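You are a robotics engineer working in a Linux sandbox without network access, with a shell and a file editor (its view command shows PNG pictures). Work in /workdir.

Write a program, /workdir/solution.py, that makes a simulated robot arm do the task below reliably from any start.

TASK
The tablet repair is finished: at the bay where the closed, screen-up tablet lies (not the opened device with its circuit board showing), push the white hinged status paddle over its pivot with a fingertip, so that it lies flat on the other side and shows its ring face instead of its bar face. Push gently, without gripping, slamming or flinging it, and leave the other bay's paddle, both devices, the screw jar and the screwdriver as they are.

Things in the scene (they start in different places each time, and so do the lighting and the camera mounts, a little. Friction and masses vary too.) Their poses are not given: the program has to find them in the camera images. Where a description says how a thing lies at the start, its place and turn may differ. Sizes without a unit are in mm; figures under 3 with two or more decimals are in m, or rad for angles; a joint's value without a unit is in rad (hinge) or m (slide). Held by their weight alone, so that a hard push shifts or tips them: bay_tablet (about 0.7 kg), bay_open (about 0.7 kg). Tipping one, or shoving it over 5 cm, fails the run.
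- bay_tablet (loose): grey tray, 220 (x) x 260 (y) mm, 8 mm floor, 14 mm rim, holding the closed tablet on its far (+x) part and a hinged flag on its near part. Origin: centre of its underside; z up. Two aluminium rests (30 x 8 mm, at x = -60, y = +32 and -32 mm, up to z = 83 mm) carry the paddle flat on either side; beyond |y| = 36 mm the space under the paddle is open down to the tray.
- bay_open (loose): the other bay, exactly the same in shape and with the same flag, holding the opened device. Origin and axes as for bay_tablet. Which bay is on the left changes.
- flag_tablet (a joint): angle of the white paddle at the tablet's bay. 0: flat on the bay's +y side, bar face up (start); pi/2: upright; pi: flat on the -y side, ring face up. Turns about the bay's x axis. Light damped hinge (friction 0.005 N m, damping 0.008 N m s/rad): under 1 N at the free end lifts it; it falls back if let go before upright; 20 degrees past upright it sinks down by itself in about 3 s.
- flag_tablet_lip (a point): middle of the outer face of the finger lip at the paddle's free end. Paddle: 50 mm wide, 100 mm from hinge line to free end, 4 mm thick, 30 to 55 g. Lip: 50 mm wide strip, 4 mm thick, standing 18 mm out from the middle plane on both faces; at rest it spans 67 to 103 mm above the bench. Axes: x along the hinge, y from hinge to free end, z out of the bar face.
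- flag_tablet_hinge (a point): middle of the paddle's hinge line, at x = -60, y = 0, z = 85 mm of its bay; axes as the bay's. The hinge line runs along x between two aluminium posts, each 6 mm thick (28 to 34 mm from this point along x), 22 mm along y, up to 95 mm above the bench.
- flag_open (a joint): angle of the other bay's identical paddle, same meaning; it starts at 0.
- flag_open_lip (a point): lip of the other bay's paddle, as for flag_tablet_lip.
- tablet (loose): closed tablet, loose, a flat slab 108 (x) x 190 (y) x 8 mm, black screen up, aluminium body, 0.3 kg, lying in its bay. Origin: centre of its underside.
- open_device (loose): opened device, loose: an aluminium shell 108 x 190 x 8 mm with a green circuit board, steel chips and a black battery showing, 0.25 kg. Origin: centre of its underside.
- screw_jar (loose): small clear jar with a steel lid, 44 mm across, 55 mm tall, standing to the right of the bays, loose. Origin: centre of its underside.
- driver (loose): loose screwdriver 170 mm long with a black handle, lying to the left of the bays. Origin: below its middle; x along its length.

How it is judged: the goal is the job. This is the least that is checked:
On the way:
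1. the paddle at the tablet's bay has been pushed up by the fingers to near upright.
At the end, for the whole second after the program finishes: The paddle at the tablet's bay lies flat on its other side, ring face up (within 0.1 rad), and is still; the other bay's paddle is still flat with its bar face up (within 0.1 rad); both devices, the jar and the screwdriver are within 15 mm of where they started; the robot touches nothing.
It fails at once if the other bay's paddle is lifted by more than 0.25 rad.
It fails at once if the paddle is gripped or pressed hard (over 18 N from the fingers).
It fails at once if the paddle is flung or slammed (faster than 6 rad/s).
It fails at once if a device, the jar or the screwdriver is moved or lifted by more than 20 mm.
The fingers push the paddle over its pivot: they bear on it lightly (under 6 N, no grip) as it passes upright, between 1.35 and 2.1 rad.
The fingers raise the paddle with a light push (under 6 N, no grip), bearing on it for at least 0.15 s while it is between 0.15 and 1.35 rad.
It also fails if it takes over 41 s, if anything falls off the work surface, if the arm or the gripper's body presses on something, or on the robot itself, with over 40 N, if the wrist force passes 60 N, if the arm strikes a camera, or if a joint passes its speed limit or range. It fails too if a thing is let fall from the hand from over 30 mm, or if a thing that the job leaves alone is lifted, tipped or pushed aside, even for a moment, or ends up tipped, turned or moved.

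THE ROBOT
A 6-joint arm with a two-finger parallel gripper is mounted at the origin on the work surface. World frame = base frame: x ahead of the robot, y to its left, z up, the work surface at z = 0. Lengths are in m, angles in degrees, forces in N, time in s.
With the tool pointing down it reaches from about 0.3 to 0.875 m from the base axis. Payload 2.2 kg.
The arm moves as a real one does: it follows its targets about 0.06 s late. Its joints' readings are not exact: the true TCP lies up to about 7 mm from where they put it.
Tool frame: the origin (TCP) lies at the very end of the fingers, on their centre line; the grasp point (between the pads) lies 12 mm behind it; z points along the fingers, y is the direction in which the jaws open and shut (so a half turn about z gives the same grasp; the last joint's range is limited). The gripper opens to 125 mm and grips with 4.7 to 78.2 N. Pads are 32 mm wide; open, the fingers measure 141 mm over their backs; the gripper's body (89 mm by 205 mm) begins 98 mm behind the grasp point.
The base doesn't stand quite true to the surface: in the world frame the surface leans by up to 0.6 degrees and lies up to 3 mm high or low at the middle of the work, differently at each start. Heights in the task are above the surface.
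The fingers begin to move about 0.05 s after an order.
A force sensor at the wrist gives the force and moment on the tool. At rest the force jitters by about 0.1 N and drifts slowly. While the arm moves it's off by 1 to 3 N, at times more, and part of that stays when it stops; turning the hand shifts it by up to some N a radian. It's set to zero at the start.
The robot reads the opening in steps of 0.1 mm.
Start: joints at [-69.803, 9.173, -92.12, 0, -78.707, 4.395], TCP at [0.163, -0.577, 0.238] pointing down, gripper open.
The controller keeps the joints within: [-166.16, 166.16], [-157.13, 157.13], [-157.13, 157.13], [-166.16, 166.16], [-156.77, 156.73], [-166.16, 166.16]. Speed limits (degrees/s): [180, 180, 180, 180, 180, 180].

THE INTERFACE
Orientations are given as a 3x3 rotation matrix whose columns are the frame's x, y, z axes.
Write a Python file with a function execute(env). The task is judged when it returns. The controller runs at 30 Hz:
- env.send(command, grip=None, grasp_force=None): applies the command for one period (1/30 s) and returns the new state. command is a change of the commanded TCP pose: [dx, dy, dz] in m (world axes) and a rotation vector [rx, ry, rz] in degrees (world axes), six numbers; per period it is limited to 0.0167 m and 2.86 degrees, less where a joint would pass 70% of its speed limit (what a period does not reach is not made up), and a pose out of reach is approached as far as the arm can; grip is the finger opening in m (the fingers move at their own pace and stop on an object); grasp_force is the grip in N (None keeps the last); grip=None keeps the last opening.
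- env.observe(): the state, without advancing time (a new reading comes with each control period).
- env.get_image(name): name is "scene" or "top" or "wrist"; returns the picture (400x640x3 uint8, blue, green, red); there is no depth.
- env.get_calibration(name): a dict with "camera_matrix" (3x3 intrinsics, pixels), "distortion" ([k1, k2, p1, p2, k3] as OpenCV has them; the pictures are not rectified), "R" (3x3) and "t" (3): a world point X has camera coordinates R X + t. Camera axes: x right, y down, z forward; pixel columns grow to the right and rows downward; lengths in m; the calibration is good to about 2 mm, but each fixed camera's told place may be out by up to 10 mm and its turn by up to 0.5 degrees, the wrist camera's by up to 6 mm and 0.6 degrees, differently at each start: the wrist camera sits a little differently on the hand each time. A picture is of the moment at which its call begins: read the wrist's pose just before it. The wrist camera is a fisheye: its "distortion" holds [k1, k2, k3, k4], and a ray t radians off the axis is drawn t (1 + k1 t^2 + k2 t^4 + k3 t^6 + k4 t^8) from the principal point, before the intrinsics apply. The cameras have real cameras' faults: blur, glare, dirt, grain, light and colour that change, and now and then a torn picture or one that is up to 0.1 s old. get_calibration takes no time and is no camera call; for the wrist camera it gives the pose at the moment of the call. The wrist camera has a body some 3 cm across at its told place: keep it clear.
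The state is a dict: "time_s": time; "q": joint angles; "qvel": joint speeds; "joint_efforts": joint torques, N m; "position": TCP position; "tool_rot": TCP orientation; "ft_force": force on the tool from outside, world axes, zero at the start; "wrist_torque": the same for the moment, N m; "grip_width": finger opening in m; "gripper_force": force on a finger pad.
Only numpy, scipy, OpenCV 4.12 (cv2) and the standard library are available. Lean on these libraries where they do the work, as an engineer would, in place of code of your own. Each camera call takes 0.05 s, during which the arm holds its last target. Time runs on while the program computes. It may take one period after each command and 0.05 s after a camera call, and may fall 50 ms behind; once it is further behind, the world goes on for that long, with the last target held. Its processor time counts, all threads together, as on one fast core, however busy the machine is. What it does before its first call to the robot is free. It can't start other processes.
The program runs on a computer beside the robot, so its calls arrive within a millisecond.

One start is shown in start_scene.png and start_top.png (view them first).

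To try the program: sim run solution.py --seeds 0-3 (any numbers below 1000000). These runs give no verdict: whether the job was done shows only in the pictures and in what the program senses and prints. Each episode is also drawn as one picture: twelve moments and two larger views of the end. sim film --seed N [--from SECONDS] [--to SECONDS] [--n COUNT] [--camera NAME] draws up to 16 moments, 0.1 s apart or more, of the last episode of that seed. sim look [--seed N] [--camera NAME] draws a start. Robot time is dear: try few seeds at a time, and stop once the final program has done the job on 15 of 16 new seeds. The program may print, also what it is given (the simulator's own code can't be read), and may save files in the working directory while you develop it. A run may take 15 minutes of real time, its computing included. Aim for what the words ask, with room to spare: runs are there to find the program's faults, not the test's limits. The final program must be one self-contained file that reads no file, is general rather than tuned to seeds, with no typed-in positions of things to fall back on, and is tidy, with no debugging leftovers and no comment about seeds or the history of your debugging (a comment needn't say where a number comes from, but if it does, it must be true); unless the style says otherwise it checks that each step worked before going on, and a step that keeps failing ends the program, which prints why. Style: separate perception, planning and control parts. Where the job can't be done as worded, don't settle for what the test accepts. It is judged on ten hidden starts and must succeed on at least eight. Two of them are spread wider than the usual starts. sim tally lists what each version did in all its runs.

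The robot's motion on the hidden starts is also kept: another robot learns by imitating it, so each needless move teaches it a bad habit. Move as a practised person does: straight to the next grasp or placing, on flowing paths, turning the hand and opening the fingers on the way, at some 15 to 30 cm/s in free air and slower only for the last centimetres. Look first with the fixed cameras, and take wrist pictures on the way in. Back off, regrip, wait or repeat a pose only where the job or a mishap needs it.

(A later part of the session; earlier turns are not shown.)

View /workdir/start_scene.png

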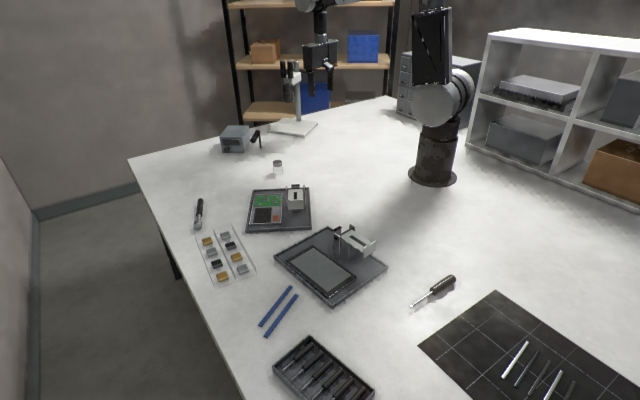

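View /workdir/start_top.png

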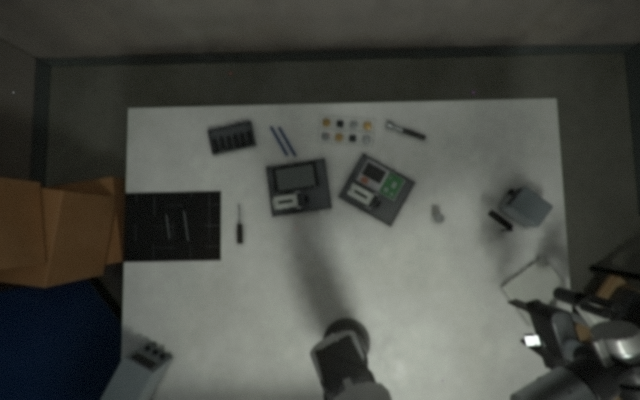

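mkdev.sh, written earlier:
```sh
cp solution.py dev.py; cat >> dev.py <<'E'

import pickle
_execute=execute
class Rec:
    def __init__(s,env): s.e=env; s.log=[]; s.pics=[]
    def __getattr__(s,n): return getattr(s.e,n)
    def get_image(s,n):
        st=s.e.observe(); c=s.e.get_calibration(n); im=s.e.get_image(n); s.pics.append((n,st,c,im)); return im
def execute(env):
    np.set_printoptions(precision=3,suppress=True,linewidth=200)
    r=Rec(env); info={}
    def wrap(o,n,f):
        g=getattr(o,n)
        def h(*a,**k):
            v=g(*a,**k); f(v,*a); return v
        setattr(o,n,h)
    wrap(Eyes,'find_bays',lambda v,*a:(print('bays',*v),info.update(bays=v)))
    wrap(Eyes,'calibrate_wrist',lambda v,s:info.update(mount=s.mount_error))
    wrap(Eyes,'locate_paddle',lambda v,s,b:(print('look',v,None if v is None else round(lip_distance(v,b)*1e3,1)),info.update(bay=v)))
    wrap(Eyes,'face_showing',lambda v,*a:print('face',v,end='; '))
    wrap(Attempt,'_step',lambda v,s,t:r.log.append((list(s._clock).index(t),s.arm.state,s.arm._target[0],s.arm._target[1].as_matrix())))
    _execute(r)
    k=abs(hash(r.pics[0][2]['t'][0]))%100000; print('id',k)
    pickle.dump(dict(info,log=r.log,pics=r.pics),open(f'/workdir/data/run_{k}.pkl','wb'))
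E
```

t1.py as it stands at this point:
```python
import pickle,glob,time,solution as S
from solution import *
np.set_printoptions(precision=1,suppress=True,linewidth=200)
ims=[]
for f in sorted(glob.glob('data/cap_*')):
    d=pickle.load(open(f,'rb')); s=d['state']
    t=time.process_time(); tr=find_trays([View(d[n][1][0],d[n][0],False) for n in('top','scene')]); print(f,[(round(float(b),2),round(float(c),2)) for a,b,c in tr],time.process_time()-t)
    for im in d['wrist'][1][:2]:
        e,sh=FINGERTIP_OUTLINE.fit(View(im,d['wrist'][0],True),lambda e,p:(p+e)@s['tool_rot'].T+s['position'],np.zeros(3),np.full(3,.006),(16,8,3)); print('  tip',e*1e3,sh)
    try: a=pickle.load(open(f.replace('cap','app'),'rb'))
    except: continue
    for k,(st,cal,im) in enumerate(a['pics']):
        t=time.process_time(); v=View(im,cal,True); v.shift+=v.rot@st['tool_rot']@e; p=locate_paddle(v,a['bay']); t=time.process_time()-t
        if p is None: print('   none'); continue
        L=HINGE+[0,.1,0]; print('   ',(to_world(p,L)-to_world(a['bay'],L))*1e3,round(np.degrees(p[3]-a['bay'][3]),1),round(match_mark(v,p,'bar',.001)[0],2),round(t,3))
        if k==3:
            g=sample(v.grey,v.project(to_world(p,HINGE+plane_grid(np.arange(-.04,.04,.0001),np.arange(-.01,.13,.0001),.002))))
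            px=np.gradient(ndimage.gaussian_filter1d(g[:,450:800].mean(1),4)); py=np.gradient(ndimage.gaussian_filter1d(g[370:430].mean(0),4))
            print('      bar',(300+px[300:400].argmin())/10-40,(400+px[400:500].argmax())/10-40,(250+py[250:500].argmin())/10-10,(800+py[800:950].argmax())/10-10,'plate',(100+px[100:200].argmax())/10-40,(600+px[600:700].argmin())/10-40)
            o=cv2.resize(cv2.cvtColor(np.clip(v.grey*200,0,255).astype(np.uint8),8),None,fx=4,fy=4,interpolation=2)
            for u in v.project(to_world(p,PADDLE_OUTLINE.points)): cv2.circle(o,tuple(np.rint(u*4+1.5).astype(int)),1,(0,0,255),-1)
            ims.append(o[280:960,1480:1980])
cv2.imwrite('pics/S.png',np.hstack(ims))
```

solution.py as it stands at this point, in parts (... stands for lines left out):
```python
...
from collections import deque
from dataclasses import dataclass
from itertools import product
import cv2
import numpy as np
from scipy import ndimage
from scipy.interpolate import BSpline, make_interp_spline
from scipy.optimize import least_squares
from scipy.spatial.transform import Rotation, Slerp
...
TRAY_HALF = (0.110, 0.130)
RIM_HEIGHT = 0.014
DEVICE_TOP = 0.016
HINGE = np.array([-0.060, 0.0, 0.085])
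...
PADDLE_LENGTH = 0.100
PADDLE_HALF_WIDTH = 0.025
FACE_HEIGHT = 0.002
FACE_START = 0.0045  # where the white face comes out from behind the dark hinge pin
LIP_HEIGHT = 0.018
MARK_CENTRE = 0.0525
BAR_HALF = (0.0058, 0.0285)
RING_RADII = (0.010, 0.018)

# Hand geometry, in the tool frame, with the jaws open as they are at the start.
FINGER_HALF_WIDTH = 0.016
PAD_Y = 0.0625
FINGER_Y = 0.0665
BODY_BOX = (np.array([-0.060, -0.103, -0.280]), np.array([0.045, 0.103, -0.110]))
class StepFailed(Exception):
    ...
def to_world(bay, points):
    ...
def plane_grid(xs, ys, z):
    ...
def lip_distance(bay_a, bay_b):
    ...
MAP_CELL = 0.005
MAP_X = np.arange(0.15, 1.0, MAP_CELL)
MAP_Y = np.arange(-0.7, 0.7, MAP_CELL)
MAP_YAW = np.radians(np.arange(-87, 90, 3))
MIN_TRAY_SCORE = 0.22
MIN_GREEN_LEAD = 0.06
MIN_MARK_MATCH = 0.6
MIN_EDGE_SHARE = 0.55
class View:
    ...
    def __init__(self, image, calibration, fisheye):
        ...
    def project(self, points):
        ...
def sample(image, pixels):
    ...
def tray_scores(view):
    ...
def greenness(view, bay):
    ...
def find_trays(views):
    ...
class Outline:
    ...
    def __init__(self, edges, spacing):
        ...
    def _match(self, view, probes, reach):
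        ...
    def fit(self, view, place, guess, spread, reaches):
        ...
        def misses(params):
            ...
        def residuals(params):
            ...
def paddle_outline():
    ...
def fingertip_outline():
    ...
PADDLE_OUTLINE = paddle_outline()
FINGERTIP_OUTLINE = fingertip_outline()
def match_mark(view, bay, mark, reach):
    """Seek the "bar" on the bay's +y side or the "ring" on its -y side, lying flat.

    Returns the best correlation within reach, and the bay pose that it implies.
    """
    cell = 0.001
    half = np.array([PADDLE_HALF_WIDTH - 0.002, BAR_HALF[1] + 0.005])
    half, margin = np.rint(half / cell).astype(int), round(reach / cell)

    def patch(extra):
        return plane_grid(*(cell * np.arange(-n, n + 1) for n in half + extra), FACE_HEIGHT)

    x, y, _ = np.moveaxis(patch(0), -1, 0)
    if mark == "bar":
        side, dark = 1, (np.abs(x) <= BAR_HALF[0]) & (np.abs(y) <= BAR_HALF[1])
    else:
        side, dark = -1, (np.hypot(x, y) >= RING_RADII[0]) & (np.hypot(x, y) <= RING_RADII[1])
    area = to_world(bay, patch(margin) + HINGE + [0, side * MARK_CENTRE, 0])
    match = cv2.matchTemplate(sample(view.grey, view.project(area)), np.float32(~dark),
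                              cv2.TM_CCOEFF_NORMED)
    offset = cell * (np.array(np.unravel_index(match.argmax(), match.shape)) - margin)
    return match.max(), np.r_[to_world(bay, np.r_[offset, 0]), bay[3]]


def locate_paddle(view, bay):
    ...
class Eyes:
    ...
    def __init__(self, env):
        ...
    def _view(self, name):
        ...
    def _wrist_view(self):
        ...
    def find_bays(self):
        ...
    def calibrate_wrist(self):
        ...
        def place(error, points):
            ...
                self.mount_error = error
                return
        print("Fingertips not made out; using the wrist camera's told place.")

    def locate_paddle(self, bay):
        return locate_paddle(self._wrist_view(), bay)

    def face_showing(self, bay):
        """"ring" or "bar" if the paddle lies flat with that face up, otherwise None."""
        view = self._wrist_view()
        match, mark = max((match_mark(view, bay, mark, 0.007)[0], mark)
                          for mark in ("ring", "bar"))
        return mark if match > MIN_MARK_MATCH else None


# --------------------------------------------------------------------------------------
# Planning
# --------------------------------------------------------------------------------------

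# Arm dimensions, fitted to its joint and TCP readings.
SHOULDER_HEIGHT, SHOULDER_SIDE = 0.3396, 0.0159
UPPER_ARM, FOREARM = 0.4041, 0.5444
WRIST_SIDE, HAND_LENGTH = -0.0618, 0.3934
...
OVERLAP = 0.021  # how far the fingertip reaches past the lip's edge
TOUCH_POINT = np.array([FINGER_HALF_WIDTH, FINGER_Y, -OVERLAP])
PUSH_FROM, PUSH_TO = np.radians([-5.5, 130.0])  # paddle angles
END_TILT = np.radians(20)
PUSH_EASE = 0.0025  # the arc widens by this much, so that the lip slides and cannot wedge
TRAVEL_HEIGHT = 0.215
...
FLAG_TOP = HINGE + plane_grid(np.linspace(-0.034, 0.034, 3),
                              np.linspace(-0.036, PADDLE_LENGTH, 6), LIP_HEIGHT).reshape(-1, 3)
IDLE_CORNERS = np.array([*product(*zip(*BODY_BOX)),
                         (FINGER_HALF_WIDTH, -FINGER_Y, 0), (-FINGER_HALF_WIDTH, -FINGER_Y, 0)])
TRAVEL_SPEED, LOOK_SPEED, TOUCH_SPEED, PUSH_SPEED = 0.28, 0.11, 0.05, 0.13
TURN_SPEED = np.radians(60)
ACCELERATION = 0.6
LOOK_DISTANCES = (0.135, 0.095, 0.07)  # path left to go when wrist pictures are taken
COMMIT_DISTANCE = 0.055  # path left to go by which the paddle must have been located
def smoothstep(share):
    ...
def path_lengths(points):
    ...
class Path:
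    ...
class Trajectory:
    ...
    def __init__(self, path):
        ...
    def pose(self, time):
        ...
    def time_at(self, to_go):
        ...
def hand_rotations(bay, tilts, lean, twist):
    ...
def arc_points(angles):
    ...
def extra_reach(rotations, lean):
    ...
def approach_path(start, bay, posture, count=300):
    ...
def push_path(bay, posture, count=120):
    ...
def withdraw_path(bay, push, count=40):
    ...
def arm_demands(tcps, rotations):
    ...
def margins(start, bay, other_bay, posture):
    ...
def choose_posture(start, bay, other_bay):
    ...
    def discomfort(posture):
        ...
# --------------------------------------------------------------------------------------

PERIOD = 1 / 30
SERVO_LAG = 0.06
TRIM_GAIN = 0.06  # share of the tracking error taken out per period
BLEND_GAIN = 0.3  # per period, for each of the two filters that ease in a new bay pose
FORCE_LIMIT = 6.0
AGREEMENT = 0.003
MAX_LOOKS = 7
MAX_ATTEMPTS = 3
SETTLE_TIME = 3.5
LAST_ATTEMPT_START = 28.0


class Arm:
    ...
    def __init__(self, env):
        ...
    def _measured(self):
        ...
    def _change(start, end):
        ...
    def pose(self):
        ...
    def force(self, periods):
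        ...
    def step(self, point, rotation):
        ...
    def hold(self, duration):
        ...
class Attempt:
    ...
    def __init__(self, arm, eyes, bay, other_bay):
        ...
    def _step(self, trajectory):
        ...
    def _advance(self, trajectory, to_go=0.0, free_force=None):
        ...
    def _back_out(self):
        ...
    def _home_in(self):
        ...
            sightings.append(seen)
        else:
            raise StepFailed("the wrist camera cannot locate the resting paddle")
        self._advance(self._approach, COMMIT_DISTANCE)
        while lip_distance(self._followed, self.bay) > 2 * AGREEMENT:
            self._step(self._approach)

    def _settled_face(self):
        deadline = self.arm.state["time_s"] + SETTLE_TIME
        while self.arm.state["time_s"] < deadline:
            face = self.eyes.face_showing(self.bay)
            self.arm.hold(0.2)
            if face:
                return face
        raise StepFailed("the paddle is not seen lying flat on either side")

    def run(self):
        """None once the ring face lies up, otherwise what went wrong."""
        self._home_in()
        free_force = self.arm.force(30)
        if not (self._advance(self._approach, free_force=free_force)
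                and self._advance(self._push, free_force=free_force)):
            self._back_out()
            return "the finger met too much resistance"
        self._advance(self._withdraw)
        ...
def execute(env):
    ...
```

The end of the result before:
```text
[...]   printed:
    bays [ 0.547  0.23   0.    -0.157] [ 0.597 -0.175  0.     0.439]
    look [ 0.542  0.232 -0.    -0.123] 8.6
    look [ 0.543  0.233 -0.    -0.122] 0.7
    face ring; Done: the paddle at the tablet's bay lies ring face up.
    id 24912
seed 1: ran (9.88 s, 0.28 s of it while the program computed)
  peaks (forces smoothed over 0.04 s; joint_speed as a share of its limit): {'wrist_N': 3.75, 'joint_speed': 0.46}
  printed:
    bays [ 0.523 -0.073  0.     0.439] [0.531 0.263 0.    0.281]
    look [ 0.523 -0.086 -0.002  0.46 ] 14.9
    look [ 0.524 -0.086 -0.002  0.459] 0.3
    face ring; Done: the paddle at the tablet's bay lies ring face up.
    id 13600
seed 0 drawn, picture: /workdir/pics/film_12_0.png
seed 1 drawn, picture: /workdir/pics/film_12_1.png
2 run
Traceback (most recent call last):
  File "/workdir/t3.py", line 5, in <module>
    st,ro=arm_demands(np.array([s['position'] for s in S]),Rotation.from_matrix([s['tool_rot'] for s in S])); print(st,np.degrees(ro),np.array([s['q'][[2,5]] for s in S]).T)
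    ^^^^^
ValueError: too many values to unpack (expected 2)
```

```bash
cd /workdir; sed -i 's/^st,ro=/st,_,ro=/' t3.py; python3 t3.py | tail -36; sim film --seed 0 --from 5.8 --to 10.3 --n 16 --camera wrist
cat > an.py <<'E'
import pickle,sys
from solution import *
np.set_printoptions(precision=1,suppress=True,linewidth=200)
ims=[]
for k in sys.argv[1:]:
    d=pickle.load(open(f'data/run_{k}.pkl','rb'));b=d['bay'];Rb=Rotation.from_euler('z',b[3]).as_matrix();L=d['log']
    i0=[l[0] for l in L].index(1);print(k)
    for i in range(i0-39,len(L),3):
        ph,s,t,R=L[i];c=(s['position']+s['tool_rot']@TOUCH_POINT-b[:3])@Rb-HINGE
        print(ph,round(s['time_s'],2),c*1e3,'r %.1f th %.0f'%(np.hypot(*c[1:])*1e3,np.degrees(np.arctan2(c[2],c[1]))+10.2),'err',(s['position']-L[i-2][2])@Rb*1e3,'F',s['ft_force']@Rb)
    n,st,cal,im=d['pics'][-1];v=View(im,cal,True);v.shift+=v.rot@st['tool_rot']@d['mount'];print([match_mark(v,b,m,.007)[0] for m in('ring','bar')],(match_mark(v,b,'ring',.007)[1]-b)[:3]@Rb*1e3)
    ims.append(np.clip(200*sample(v.grey,v.project(to_world(b,HINGE+plane_grid(np.arange(-.04,.04,.0002),np.arange(-.12,.02,.0002),.002)))),0,255))
cv2.imwrite('pics/S.png',np.vstack(ims).astype(np.uint8))
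E
python3 an.py 24912 13600; ls -t pics | head -3
```

View /workdir/pics/film_12_1.png

View /workdir/pics/S.png

```text
[ 0.43 -0.35  0.   -0.8 ] [50.  9.  0.] [0.01] [3.09 2.77 2.3  1.21 1.   1.07] [4.1  2.46 0.69] [65. 26. 11. 97.] 0.03
[ 0.43 -0.35  0.    0.  ] [47.  7.  4.] [0.01] [3.63 0.99 1.66 1.3  0.98 1.57] [3.82 2.46 0.69] [65. 27. 11. 83.] 0.03
[ 0.43 -0.35  0.    0.8 ] [40. 47.  8.] [0.01] [3.63 0.89 2.58 7.15 9.07 0.97] [3.43 2.44 0.69] [ 66.  29.  13. 182.] 0.07
[ 0.43 -0.07  0.   -0.8 ] [ 36.  15. -12.] [0.01] [3.05 2.1  2.55 0.79 0.95 0.88] [4.9  2.46 0.69] [65. 30. 13. 97.] 0.04
[ 0.43 -0.07  0.    0.  ] [44.  7.  0.] [0.02] [3.63 1.   2.26 0.96 0.99 0.98] [4.71 2.46 0.69] [65. 28. 12. 78.] 0.04
[ 0.43 -0.07  0.    0.8 ] [ 34. -10.  30.] [0.26] [3.63 0.38 1.96 1.87 3.45 2.  ] [4.5  2.46 0.69] [ 66.  31.  14. 170.] 0.05
[ 0.43  0.15  0.   -0.8 ] [ 34.  24. -26.] [0.01] [1.75 1.74 2.66 0.44 7.25 0.54] [5.6  2.45 0.69] [65. 31. 14. 94.] 0.06
[0.43 0.15 0.   0.  ] [44. 14. -8.] [0.06] [3.63 0.98 2.45 0.89 7.85 0.94] [5.47 2.46 0.69] [ 64.  28.  12. 120.] 0.04
[0.43 0.15 0.   0.8 ] [38. -8. 17.] [0.23] [3.63 0.69 2.41 1.29 7.73 0.94] [5.18 2.46 0.69] [ 66.  30.  13. 124.] 0.06
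[ 0.43  0.35  0.   -0.8 ] FAIL
[0.43 0.35 0.   0.  ] [49. 16. -6.] [0.05] [0.97 0.99 2.67 0.98 6.55 1.07] [6.16 2.46 0.69] [ 64.  27.  11. 107.] 0.03
[0.43 0.35 0.   0.8 ] [46. -2.  9.] [0.28] [3.63 0.87 2.49 1.32 6.66 0.98] [5.93 2.46 0.69] [ 66.  27.  11. 114.] 0.05
[ 0.56 -0.35  0.   -0.8 ] [50. 10.  0.] [0.01] [1.36 3.2  2.37 1.83 4.27 1.22] [4.45 2.46 0.69] [ 65.  26.  11. 169.] 0.01
[ 0.56 -0.35  0.    0.  ] [45.  7. -0.] [0.01] [3.63 1.87 1.74 2.49 0.93 1.  ] [4.1  2.46 0.69] [65. 28. 12. 81.] 0.06
[ 0.56 -0.35  0.    0.8 ] [42. 45.  5.] [0.01] [3.63 0.9  2.   7.23 4.23 0.98] [3.65 2.44 0.69] [ 67.  28.  12. 120.] 0.07
[ 0.56 -0.07  0.   -0.8 ] [49. 18. -6.] [0.01] [0.97 2.49 2.45 0.98 4.   1.35] [5.16 2.45 0.69] [ 64.  27.  11. 156.] 0.03
[ 0.56 -0.07  0.    0.  ] [45.  7. -0.] [0.01] [3.63 1.58 2.12 1.7  0.93 1.  ] [4.91 2.46 0.69] [65. 28. 12. 81.] 0.06
[ 0.56 -0.07  0.    0.8 ] [41. -9. 17.] [0.13] [3.63 0.83 1.74 2.46 1.98 0.98] [4.52 2.46 0.69] [ 66.  29.  12. 124.] 0.05
[ 0.56  0.15  0.   -0.8 ] [ 34.  34. -30.] [0.01] [0.69 1.97 2.51 0.81 7.23 1.17] [5.81 2.45 0.69] [65. 31. 14. 99.] 0.05
[0.56 0.15 0.   0.  ] [50. 10.  0.] [0.01] [2.18 1.36 2.4  1.24 7.54 1.22] [5.62 2.46 0.69] [ 65.  26.  11. 102.] 0.01
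[0.56 0.15 0.   0.8 ] [46. -3. 10.] [0.17] [3.63 0.89 2.17 1.76 6.98 0.98] [5.27 2.46 0.69] [ 66.  27.  11. 105.] 0.04
[ 0.56  0.35  0.   -0.8 ] FAIL
[0.56 0.35 0.   0.  ] [48. 28. -3.] [0.01] [0.97 1.   2.23 0.99 7.08 1.73] [6.28 2.45 0.69] [ 65.  27.  11. 116.] 0.05
[0.56 0.35 0.   0.8 ] [48.  5.  2.] [0.14] [3.63 0.96 2.14 2.1  5.97 1.  ] [5.91 2.46 0.69] [ 66.  27.  11. 106.] 0.04
[ 0.7  -0.35  0.   -0.8 ] [49. 32.  0.] [0.01] [0.98 3.22 1.75 1.37 6.   1.31] [4.85 2.45 0.69] [ 64.  27.  11. 249.] 0.05
[ 0.7  -0.35  0.    0.  ] [50. 10.  0.] [0.01] [3.1  2.43 1.82 2.56 1.46 1.22] [4.48 2.46 0.69] [ 66.  26.  11. 127.] 0.01
[ 0.7  -0.35  0.    0.8 ] [52. -8. 13.] [0.01] [2.55 1.19 0.93 1.38 2.08 0.98] [4.   2.46 0.69] [ 67.  26.  10. 141.] 0.07
[ 0.7  -0.07  0.   -0.8 ] [ 39.  41. -20.] [0.01] [0.86 2.57 2.15 0.93 5.53 1.59] [5.48 2.45 0.69] [ 64.  29.  13. 234.] 0.05
[ 0.7  -0.07  0.    0.  ] [50. 10.  0.] [0.01] [2.8  2.02 2.08 2.19 1.46 1.22] [5.19 2.46 0.69] [ 65.  26.  11. 127.] 0.01
[ 0.7  -0.07  0.    0.8 ] [48.  2.  5.] [0.06] [3.63 0.96 1.32 2.26 2.11 0.99] [4.73 2.46 0.69] [ 67.  27.  11. 119.] 0.05
[ 0.7   0.15  0.   -0.8 ] FAIL
[0.7  0.15 0.   0.  ] [50. 12.  0.] [0.01] [1.   1.81 2.36 2.17 6.99 1.49] [5.85 2.46 0.69] [ 65.  26.  11. 104.] 0.03
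[0.7  0.15 0.   0.8 ] [49.  7.  1.] [0.06] [3.63 0.98 1.75 2.27 7.91 1.  ] [5.4  2.46 0.69] [ 66.  27.  11. 107.] 0.04
[ 0.7   0.35  0.   -0.8 ] FAIL
[0.7  0.35 0.   0.  ] [45. 39. -6.] [0.01] [0.93 1.29 1.78 0.98 5.89 1.11] [6.47 2.44 0.69] [65. 28. 12. 89.] 0.07
[0.7  0.35 0.   0.8 ] [50.  8.  0.] [0.03] [2.85 0.99 2.05 2.83 7.33 1.  ] [6.04 2.46 0.69] [66. 27. 11. 97.] 0.03
picture: /workdir/pics/part_0_0.png
24912
0 5.16 [  1.8 160.7  56.4] r 170.4 th 30 err [-0.7  0.6  4.7] F [-1.7 -0.3 -2.3]
0 5.31 [  0.5 156.8  40.1] r 161.8 th 25 err [-0.6 -2.  -1. ] F [ 0.4 -1.3 -3.2]
0 5.41 [  1.1 156.9  34.6] r 160.7 th 23 err [0.7 0.6 4.5] F [0.1 1.1 0.5]
0 5.51 [  0.6 153.4  23.4] r 155.2 th 19 err [0.4 0.9 3.4] F [-0.2 -0.1 -0.4]
0 5.61 [  0.2 146.3  11.4] r 146.7 th 15 err [ 0.  -1.4  0.8] F [ 0.   0.1 -1. ]
0 5.71 [  0.4 138.9   1.5] r 138.9 th 11 err [ 0.2 -2.3 -0.4] F [ 0.5 -0.7 -1.1]
0 5.81 [  0.5 132.   -5. ] r 132.1 th 8 err [ 0.3 -2.1  0.3] F [ 0.4 -0.2 -1. ]
0 5.91 [  0.6 126.2  -9.5] r 126.6 th 6 err [ 0.4 -1.   1.5] F [ 0.5 -0.3 -0.7]
0 6.01 [  0.6 120.4 -13.6] r 121.1 th 4 err [ 0.4 -0.4  1.8] F [ 0.2  0.3 -0.6]
0 6.11 [  0.6 114.6 -17.4] r 115.9 th 2 err [ 0.4 -0.3  1.6] F [ 0.2 -0.  -0.9]
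0 6.21 [  0.5 109.5 -20.5] r 111.4 th -0 err [ 0.4 -0.2  1.3] F [-0.1 -0.4 -0.9]
0 6.31 [  0.5 105.  -23. ] r 107.5 th -2 err [ 0.4 -0.   1.2] F [-0.2 -0.3 -1. ]
0 6.41 [  0.5 100.6 -25.3] r 103.7 th -4 err [0.3 0.1 1. ] F [ 0.1 -0.  -0.9]
1 6.51 [  0.3  96.7 -26.9] r 100.4 th -5 err [ 0.1 -0.3  0.9] F [-0.5 -1.2 -1.3]
1 6.61 [  0.3  96.9 -26.6] r 100.4 th -5 err [ 0.1 -0.4 -0.1] F [ 0.1 -0.2 -1.5]
1 6.71 [  0.6  97.7 -22.4] r 100.2 th -3 err [ 0.4 -1.  -0.6] F [ 0.4 -0.3 -1.2]
1 6.81 [  1.4  99.6 -16.1] r 100.9 th 1 err [ 1.2 -0.3  1. ] F [ 0.6 -0.5 -1.1]
1 6.91 [  0.8 101.2 -11. ] r 101.8 th 4 err [0.7 0.5 1.2] F [-0.   0.2 -1. ]
1 7.01 [  0.3 101.9  -5.8] r 102.0 th 7 err [0.1 0.4 0.8] F [ 0.4 -0.2 -1.4]
1 7.11 [ -0.  102.3   0.5] r 102.3 th 10 err [-0.2  0.4  0.6] F [-0.   0.  -1.6]
1 7.21 [  0.6 103.3   8.6] r 103.7 th 15 err [0.4 1.5 1.4] F [ 0.1  0.2 -1.4]
1 7.31 [  0.  103.   17.6] r 104.5 th 20 err [-0.1  2.   1.9] F [ 0.8  0.9 -1.6]
1 7.41 [ -1.  100.5  27. ] r 104.1 th 25 err [-1.2  1.2  1.5] F [ 0.1  2.1 -1.4]
1 7.51 [-0.9 96.6 37.7] r 103.7 th 31 err [-1.1  0.5  1.2] F [-0.2  1.6 -1.5]
1 7.61 [-0.8 91.1 49.6] r 103.7 th 39 err [-1.   0.   1.4] F [-0.4  0.6 -1.7]
1 7.71 [-0.4 84.1 61.2] r 104.1 th 46 err [-0.6 -0.3  2. ] F [-0.2  0.9 -1.2]
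1 7.81 [-0.2 75.9 71.4] r 104.2 th 53 err [-0.4 -0.4  2. ] F [ 0.3  0.8 -1.3]
1 7.91 [-0.2 66.5 80.4] r 104.3 th 61 err [-0.3 -0.6  1.9] F [-0.3  1.3 -0.3]
1 8.01 [-0.1 56.  88.1] r 104.4 th 68 err [-0.2 -0.7  1.8] F [-0.3 -0.1 -1.1]
1 8.11 [ 0.  44.6 94.5] r 104.5 th 75 err [-0.2 -0.8  1.7] F [-0.1  0.2 -0.4]
1 8.21 [ 0.1 32.5 99.3] r 104.5 th 82 err [-0.1 -0.9  1.6] F [-0.9  0.7 -0.4]
1 8.31 [  0.1  19.9 102.6] r 104.5 th 89 err [-0.1 -1.   1.4] F [-0.  -0.1 -0.8]
1 8.41 [  0.1   7.1 104.3] r 104.5 th 96 err [-0.1 -1.   1.2] F [ 0.1 -0.  -0.4]
1 8.51 [  0.2  -5.9 104.3] r 104.5 th 103 err [-0.  -1.   1.1] F [-0.3  1.  -0.7]
1 8.61 [  0.2 -18.8 102.7] r 104.4 th 111 err [ 0.  -1.   0.9] F [ 0.1 -0.5 -1.2]
1 8.71 [  0.2 -31.2  99.5] r 104.2 th 118 err [-0.  -0.8  0.6] F [ 0.1 -0.4 -0.4]
1 8.81 [ -0.1 -42.6  94.4] r 103.5 th 124 err [-0.3 -0.3 -0.1] F [ 0.1  0.5 -3.2]
1 8.91 [ -0.3 -50.1  89.5] r 102.6 th 129 err [-0.4 -0.3 -1.4] F [-0.1 -0.7 -1.6]
2 9.01 [ -0.  -51.9  87.6] r 101.8 th 131 err [-0.2  0.  -2.3] F [-0.  -0.8 -1. ]
2 9.11 [  0.9 -49.9  88.9] r 102.0 th 130 err [ 0.7 -0.1 -3. ] F [ 0.2 -0.9 -1.9]
2 9.21 [  0.9 -43.5  95.7] r 105.2 th 125 err [ 0.7 -0.1 -2.6] F [-0.3 -1.5 -2. ]
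2 9.31 [  1.2 -31.5 107.6] r 112.2 th 117 err [ 0.9  1.4 -1.2] F [ 0.2 -1.1 -1.5]
2 9.41 [  1.7 -16.9 121.9] r 123.1 th 108 err [ 1.5  2.7 -0.2] F [-0.1  0.7  1.1]
2 9.51 [  1.8  -6.5 132.3] r 132.5 th 103 err [1.6 3.1 0.2] F [0.  1.  0.3]
2 9.61 [  0.7  -2.2 136.9] r 136.9 th 101 err [ 0.5  1.5 -1.2] F [0.5 0.5 0.4]
[np.float32(0.6933111), np.float32(-0.030156314)] [-3.  1.  0.]
13600
0 3.85 [  0.  163.4  54. ] r 172.1 th 29 err [-1.6 -2.   0.2] F [-0.4  0.4 -0.6]
0 4.0 [ -1.8 158.5  38.6] r 163.1 th 24 err [-2.6 -3.5 -4.3] F [-0.5  0.3 -2.4]
0 4.1 [  1.9 157.   33. ] r 160.4 th 22 err [ 1.7 -1.4  1.5] F [2.1 1.6 1.7]
0 4.2 [  0.3 152.7  21.8] r 154.2 th 18 err [ 0.2 -1.5  0.5] F [-0.3  0.6  0.1]
0 4.3 [ -0.9 146.9  11.3] r 147.4 th 15 err [-1.  -1.8 -0.4] F [ 0.3  0.6 -0.1]
0 4.4 [ -0.6 140.4   2.7] r 140.4 th 11 err [-0.7 -1.7 -0.1] F [0.1 0.9 0.8]
0 4.5 [ -0.6 133.4  -4.4] r 133.4 th 8 err [-0.7 -1.6  0.1] F [0.2 0.8 0.5]
0 4.6 [ -0.5 126.7  -9.8] r 127.1 th 6 err [-0.5 -1.3  0.4] F [0.3 0.2 0.6]
0 4.7 [ -0.2 120.6 -14.1] r 121.5 th 4 err [-0.3 -0.9  0.6] F [ 0.1  0.1 -0.1]
0 4.8 [ -0.1 115.1 -17.6] r 116.4 th 1 err [-0.1 -0.6  0.7] F [0.1 0.6 0.5]
0 4.9 [ -0.1 110.1 -20.6] r 112.0 th -0 err [-0.1 -0.4  0.6] F [-0.   0.6  0.3]
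0 5.0 [ -0.1 105.5 -23. ] r 108.0 th -2 err [-0.1 -0.2  0.5] F [-0.4  0.5  0.6]
0 5.1 [  0.  101.1 -25.2] r 104.2 th -4 err [ 0.  -0.1  0.5] F [0.2 0.9 0.2]
1 5.2 [ -0.6  97.5 -26.9] r 101.2 th -5 err [-0.7 -0.1  0.4] F [-0.  -0.2  0. ]
1 5.3 [ -0.5  97.7 -26.5] r 101.2 th -5 err [-0.5 -0.1 -0.5] F [ 0.5  0.7 -1. ]
1 5.4 [ -0.7  98.9 -21.5] r 101.2 th -2 err [-0.8 -0.3 -0.1] F [-0.4  0.4 -0.1]
1 5.5 [ -0.6 100.4 -16.2] r 101.7 th 1 err [-0.6  0.1  0.3] F [ 0.   0.5 -0.2]
1 5.6 [ -0.8 101.5 -11.2] r 102.2 th 4 err [-0.9  0.3  0.3] F [ 0.   0.9 -0.6]
1 5.7 [ -0.5 102.3  -5.5] r 102.5 th 7 err [-0.5  0.3  0.5] F [-0.4  0.6 -0.7]
1 5.8 [ -0.2 102.8   1. ] r 102.8 th 11 err [-0.2  0.4  0.6] F [-0.   0.7 -0.6]
1 5.9 [  0.2 103.1   8.6] r 103.4 th 15 err [0.2 0.7 0.7] F [-0.4  1.  -0.5]
1 6.0 [  0.6 102.7  17.1] r 104.1 th 20 err [0.6 1.1 0.8] F [-0.7  0.6 -0.2]
1 6.1 [  0.6 100.7  26.8] r 104.2 th 25 err [0.6 0.9 0.8] F [ 0.2  1.2 -0.4]
1 6.2 [ 0.5 97.3 37.6] r 104.3 th 31 err [0.5 0.7 0.7] F [ 0.5  1.9 -0.2]
1 6.3 [ 0.3 92.  49.4] r 104.4 th 38 err [0.3 0.5 0.8] F [ 0.6  1.  -0.4]
1 6.4 [-0.3 84.9 60.9] r 104.5 th 46 err [-0.3 -0.   1.1] F [0.8 1.7 0.4]
1 6.5 [-1.1 76.6 71.1] r 104.5 th 53 err [-1.2 -0.4  1. ] F [ 0.2  0.6 -0.2]
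1 6.6 [-1.2 67.3 79.9] r 104.4 th 60 err [-1.2 -0.4  0.7] F [ 0.2  1.1 -0.3]
1 6.7 [-1.3 57.  87.4] r 104.3 th 67 err [-1.3 -0.4  0.4] F [-1.1  0.1  0.5]
1 6.8 [-1.4 45.8 93.6] r 104.2 th 74 err [-1.4 -0.3  0.1] F [-0.1  1.2 -0.8]
1 6.9 [-1.4 33.8 98.4] r 104.0 th 81 err [-1.5 -0.3 -0.2] F [-0.   0.5 -0.2]
1 7.0 [ -1.3  21.4 102. ] r 104.3 th 88 err [-1.4 -0.2  0.1] F [-0.6  0.6  0.2]
1 7.1 [ -0.9   8.5 104.1] r 104.4 th 96 err [-1.  -0.2  0.3] F [-0.2  0.9  0.5]
1 7.2 [ -0.9  -4.4 104. ] r 104.1 th 103 err [-1.  -0.2 -0.1] F [-0.4  0.9 -0.1]
1 7.3 [ -0.8 -17.3 102.4] r 103.9 th 110 err [-0.9 -0.1 -0.3] F [-0.5 -0.3 -0.1]
1 7.4 [ -0.7 -29.9  99.3] r 103.7 th 117 err [-0.8 -0.1 -0.5] F [-0.4 -0.1  0.5]
1 7.5 [ -0.6 -41.9  94.8] r 103.6 th 124 err [-0.7 -0.1 -0.6] F [-0.3 -0.8  1. ]
1 7.6 [ -0.3 -49.4  90.2] r 102.8 th 129 err [-0.3  0.  -1.4] F [ 0.  -0.6 -0.4]
2 7.7 [  0.2 -51.   88.8] r 102.4 th 130 err [ 0.2  0.7 -1.6] F [-0.1 -0.3 -0.3]
2 7.8 [  1.  -49.5  91. ] r 103.6 th 129 err [ 1.1  0.1 -1.4] F [-0.2 -1.1 -0.1]
2 7.9 [  1.1 -42.8  98.4] r 107.3 th 124 err [ 1.1  0.5 -0.2] F [-0.2 -0.6 -0.5]
2 8.0 [  1.6 -31.8 110.5] r 114.9 th 116 err [1.7 0.9 1.2] F [-0.2  0.  -0. ]
2 8.1 [  2.2 -18.1 124.5] r 125.8 th 108 err [2.3 1.1 1.9] F [-0.5  1.5  1.1]
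2 8.2 [  2.9  -8.5 135. ] r 135.2 th 104 err [3.  0.8 2.4] F [0.5 1.5 0.8]
2 8.3 [  1.9  -3.1 139.3] r 139.3 th 101 err [2.  0.4 0.8] F [-0.2  1.2  1.1]
[np.float32(0.74839276), np.float32(0.0006890805)] [-1.  4.  0.]
S.png
part_0_0.png
film_12_1.png
```

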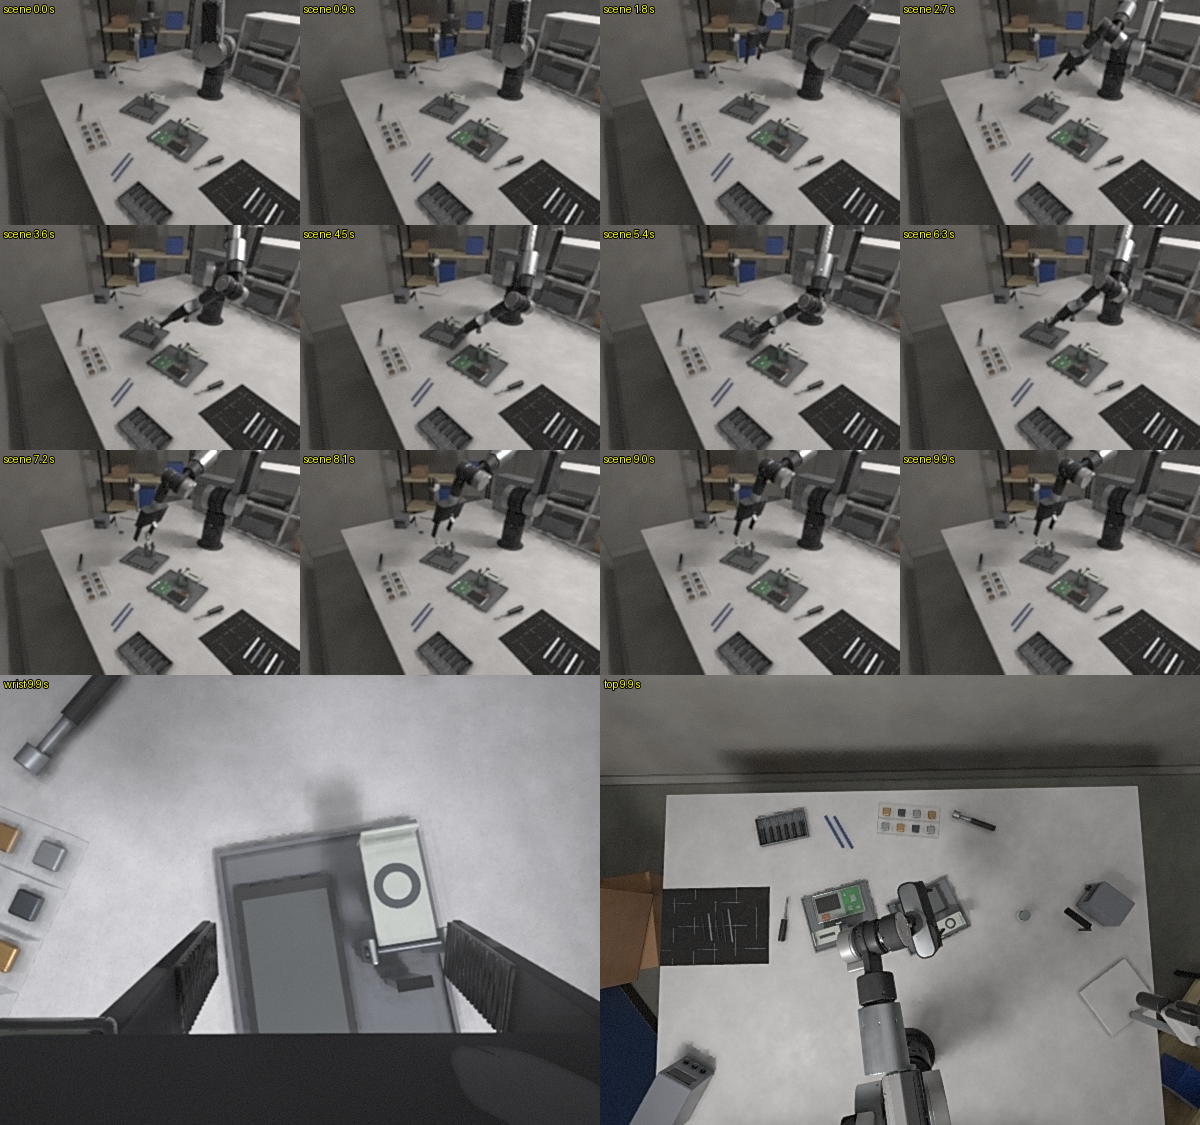

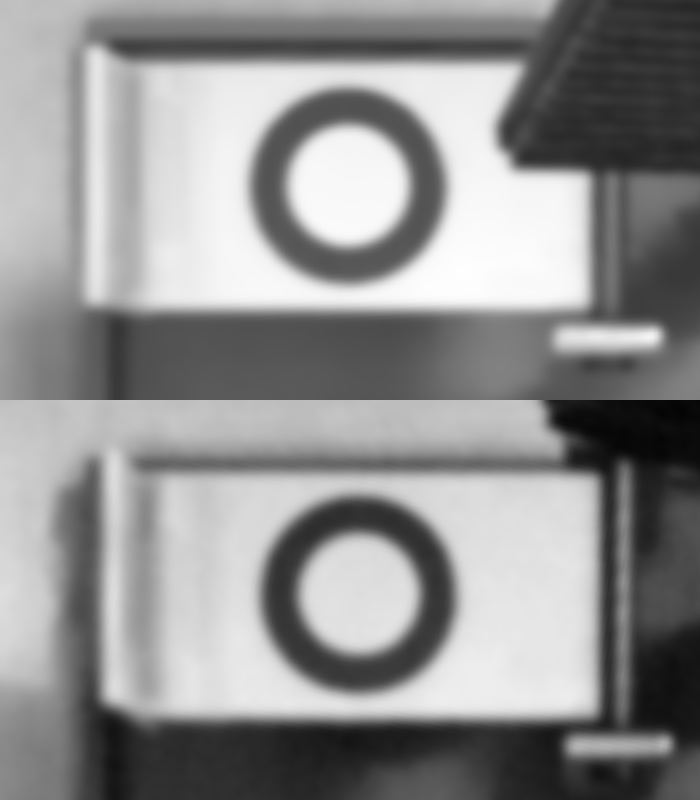

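View /workdir/pics/part_0_0.png

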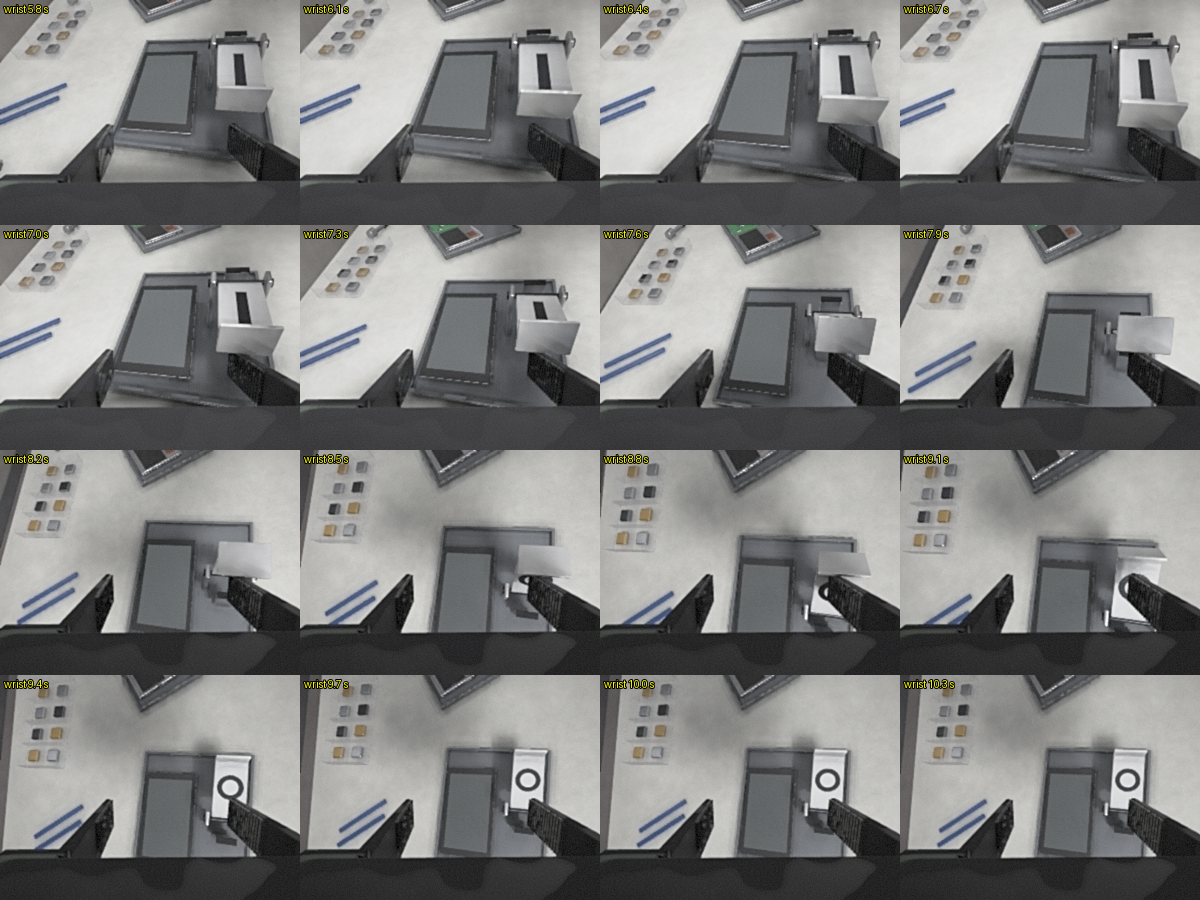

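```bash
cd /workdir; python3 - <<'E'
s=open('solution.py').read()
def rep(a,b):
    global s
    assert s.count(a)==1,a
    s=s.replace(a,b)
rep("RING_RADII = (0.010, 0.018)","RING_RADII = (0.0125, 0.0195)")
rep("    half = np.array([PADDLE_HALF_WIDTH - 0.002, BAR_HALF[1] + 0.005])\n","    mark_half_length = BAR_HALF[1] if mark == \"bar\" else RING_RADII[1]\n    half = np.array([PADDLE_HALF_WIDTH - 0.002, mark_half_length + 0.004])\n")
a=s.index("    def face_showing");b=s.index("# ----",a)
s=s[:a]+'''    def face_showing(self, bay):
        """The mark that the paddle shows lying flat, and the bay pose it implies; or None."""
        view = self._wrist_view()
        for mark in ("ring", "bar"):
            match, pose = match_mark(view, bay, mark, 0.012)
            if match > MIN_MARK_MATCH:
                return mark, pose
        return None


'''+s[b:]
a=s.index("    def _settled_face");b=s.index("    def run(",a)
s=s[:a]+'''    def _settled_face(self):
        """The mark that lies up, once two pictures running show it in the same place."""
        deadline = self.arm.state["time_s"] + SETTLE_TIME
        last = None
        while self.arm.state["time_s"] < deadline:
            self.arm.hold(0.1)
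            seen = self.eyes.face_showing(self.bay)
            if seen and last and seen[0] == last[0] and lip_distance(seen[1], last[1]) < STILL:
                return seen[0]
            last = seen
        raise StepFailed("the paddle is not seen lying flat and still on either side")

'''+s[b:]
rep("AGREEMENT = 0.003\n","AGREEMENT = 0.003  # two sightings of the paddle this close confirm each other\nSTILL = 0.0015  # a mark that moves less than this between pictures is at rest\n")
open('solution.py','w').write(s)
E
cat > t5.py <<'E'
import pickle
from solution import *
s=pickle.load(open('data/cap_3932.pkl','rb'))['state'];R=Rotation.from_matrix(s['tool_rot']);start=(s['position']+R.apply(TOUCH_POINT),R)
def ok(x,y,a):
    try: choose_posture(start,np.array([x,y,0,np.radians(a)]),np.array([.58,y-np.sign(y)*.36,0,0]));return True
    except StepFailed: return False
for x in(.45,.52,.6,.68,.74):
    print(x,{y:[a for a in range(-55,56,5) if abs(a)>15 and not ok(x,y,a)] for y in(-.36,-.2,-.05,.13,.24,.32,.38)})
E
python3 t5.py; sh mkdev.sh; sim run dev.py --seeds 139-139;  sim run dev.py --seeds 124-125
```

```text
0.45 {-0.36: [], -0.2: [50], -0.05: [], 0.13: [], 0.24: [-55], 0.32: [-55, -50, -45], 0.38: [-55, -50, -45, -40, -35]}
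0.52 {-0.36: [], -0.2: [], -0.05: [], 0.13: [], 0.24: [-55, -50], 0.32: [-55, -50, -45, -40], 0.38: [-55, -50, -45, -40, -35, -30]}
0.6 {-0.36: [], -0.2: [], -0.05: [], 0.13: [], 0.24: [-55, -50, -45], 0.32: [-55, -50, -45, -40, -35], 0.38: [-55, -50, -45, -40, -35, -30, -25]}
0.68 {-0.36: [], -0.2: [], -0.05: [], 0.13: [-55, -50], 0.24: [-55, -50, -45, -40, -35], 0.32: [-55, -50, -45, -40, -35, -30, -25], 0.38: [-55, -50, -45, -40, -35, -30, -25, -20]}
0.74 {-0.36: [], -0.2: [], -0.05: [], 0.13: [-55, -50, -45], 0.24: [-55, -50, -45, -40, -35, -30], 0.32: [-55, -50, -45, -40, -35, -30, -25, -20], 0.38: [-55, -50, -45, -40, -35, -30, -25, -20]}
seed 139: ran (14.74 s, 0.33 s of it while the program computed)
  peaks (forces smoothed over 0.04 s; joint_speed as a share of its limit): {'wrist_N': 3.06, 'joint_speed': 0.38}
  printed:
    bays [ 0.57   0.24   0.    -0.576] [ 0.573 -0.285  0.     0.023]
    look [ 0.568  0.238 -0.002 -0.564] 4.0
    look [ 0.569  0.238 -0.003 -0.56 ] 1.3
    face None; face None; face None; face None; face None; face None; face None; face None; face None; face None; face None; face None; face None; face None; face None; face None; face None; face None; face None; face None; face None; face None; face None; face None; Stopped: the paddle is not seen lying flat and still on either side.
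    id 38652
seed 139 drawn, picture: /workdir/pics/film_13_139.png
1 run
seed 124: ran (9.82 s, 0.34 s of it while the program computed)
  peaks (forces smoothed over 0.04 s; joint_speed as a share of its limit): {'wrist_N': 3.87, 'joint_speed': 0.45}
  printed:
    bays [ 0.643 -0.194  0.     0.471] [ 0.693  0.152  0.    -0.343]
    look [ 0.634 -0.199 -0.007  0.469] 12.7
    look [ 0.633 -0.197 -0.005  0.468] 2.5
    face ('ring', array([ 0.633, -0.194, -0.005,  0.468])); face ('ring', array([ 0.633, -0.194, -0.005,  0.468])); Done: the paddle at the tablet's bay lies ring face up.
    id 37360
seed 125: ran (11.47 s, 0.29 s of it while the program computed)
  peaks (forces smoothed over 0.04 s; joint_speed as a share of its limit): {'wrist_N': 3.26, 'joint_speed': 0.38}
  printed:
    bays [ 0.643  0.242  0.    -0.314] [ 0.605 -0.088  0.     0.628]
    look [ 0.644  0.246 -0.006 -0.294] 7.3
    look [ 0.645  0.247 -0.005 -0.293] 1.0
    face ('ring', array([ 0.643,  0.248, -0.005, -0.293])); face ('ring', array([ 0.643,  0.248, -0.005, -0.293])); Done: the paddle at the tablet's bay lies ring face up.
    id 16960
seed 124 drawn, picture: /workdir/pics/film_15_124.png
seed 125 drawn, picture: /workdir/pics/film_15_125.png
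2 run
```

View /workdir/pics/film_13_139.png

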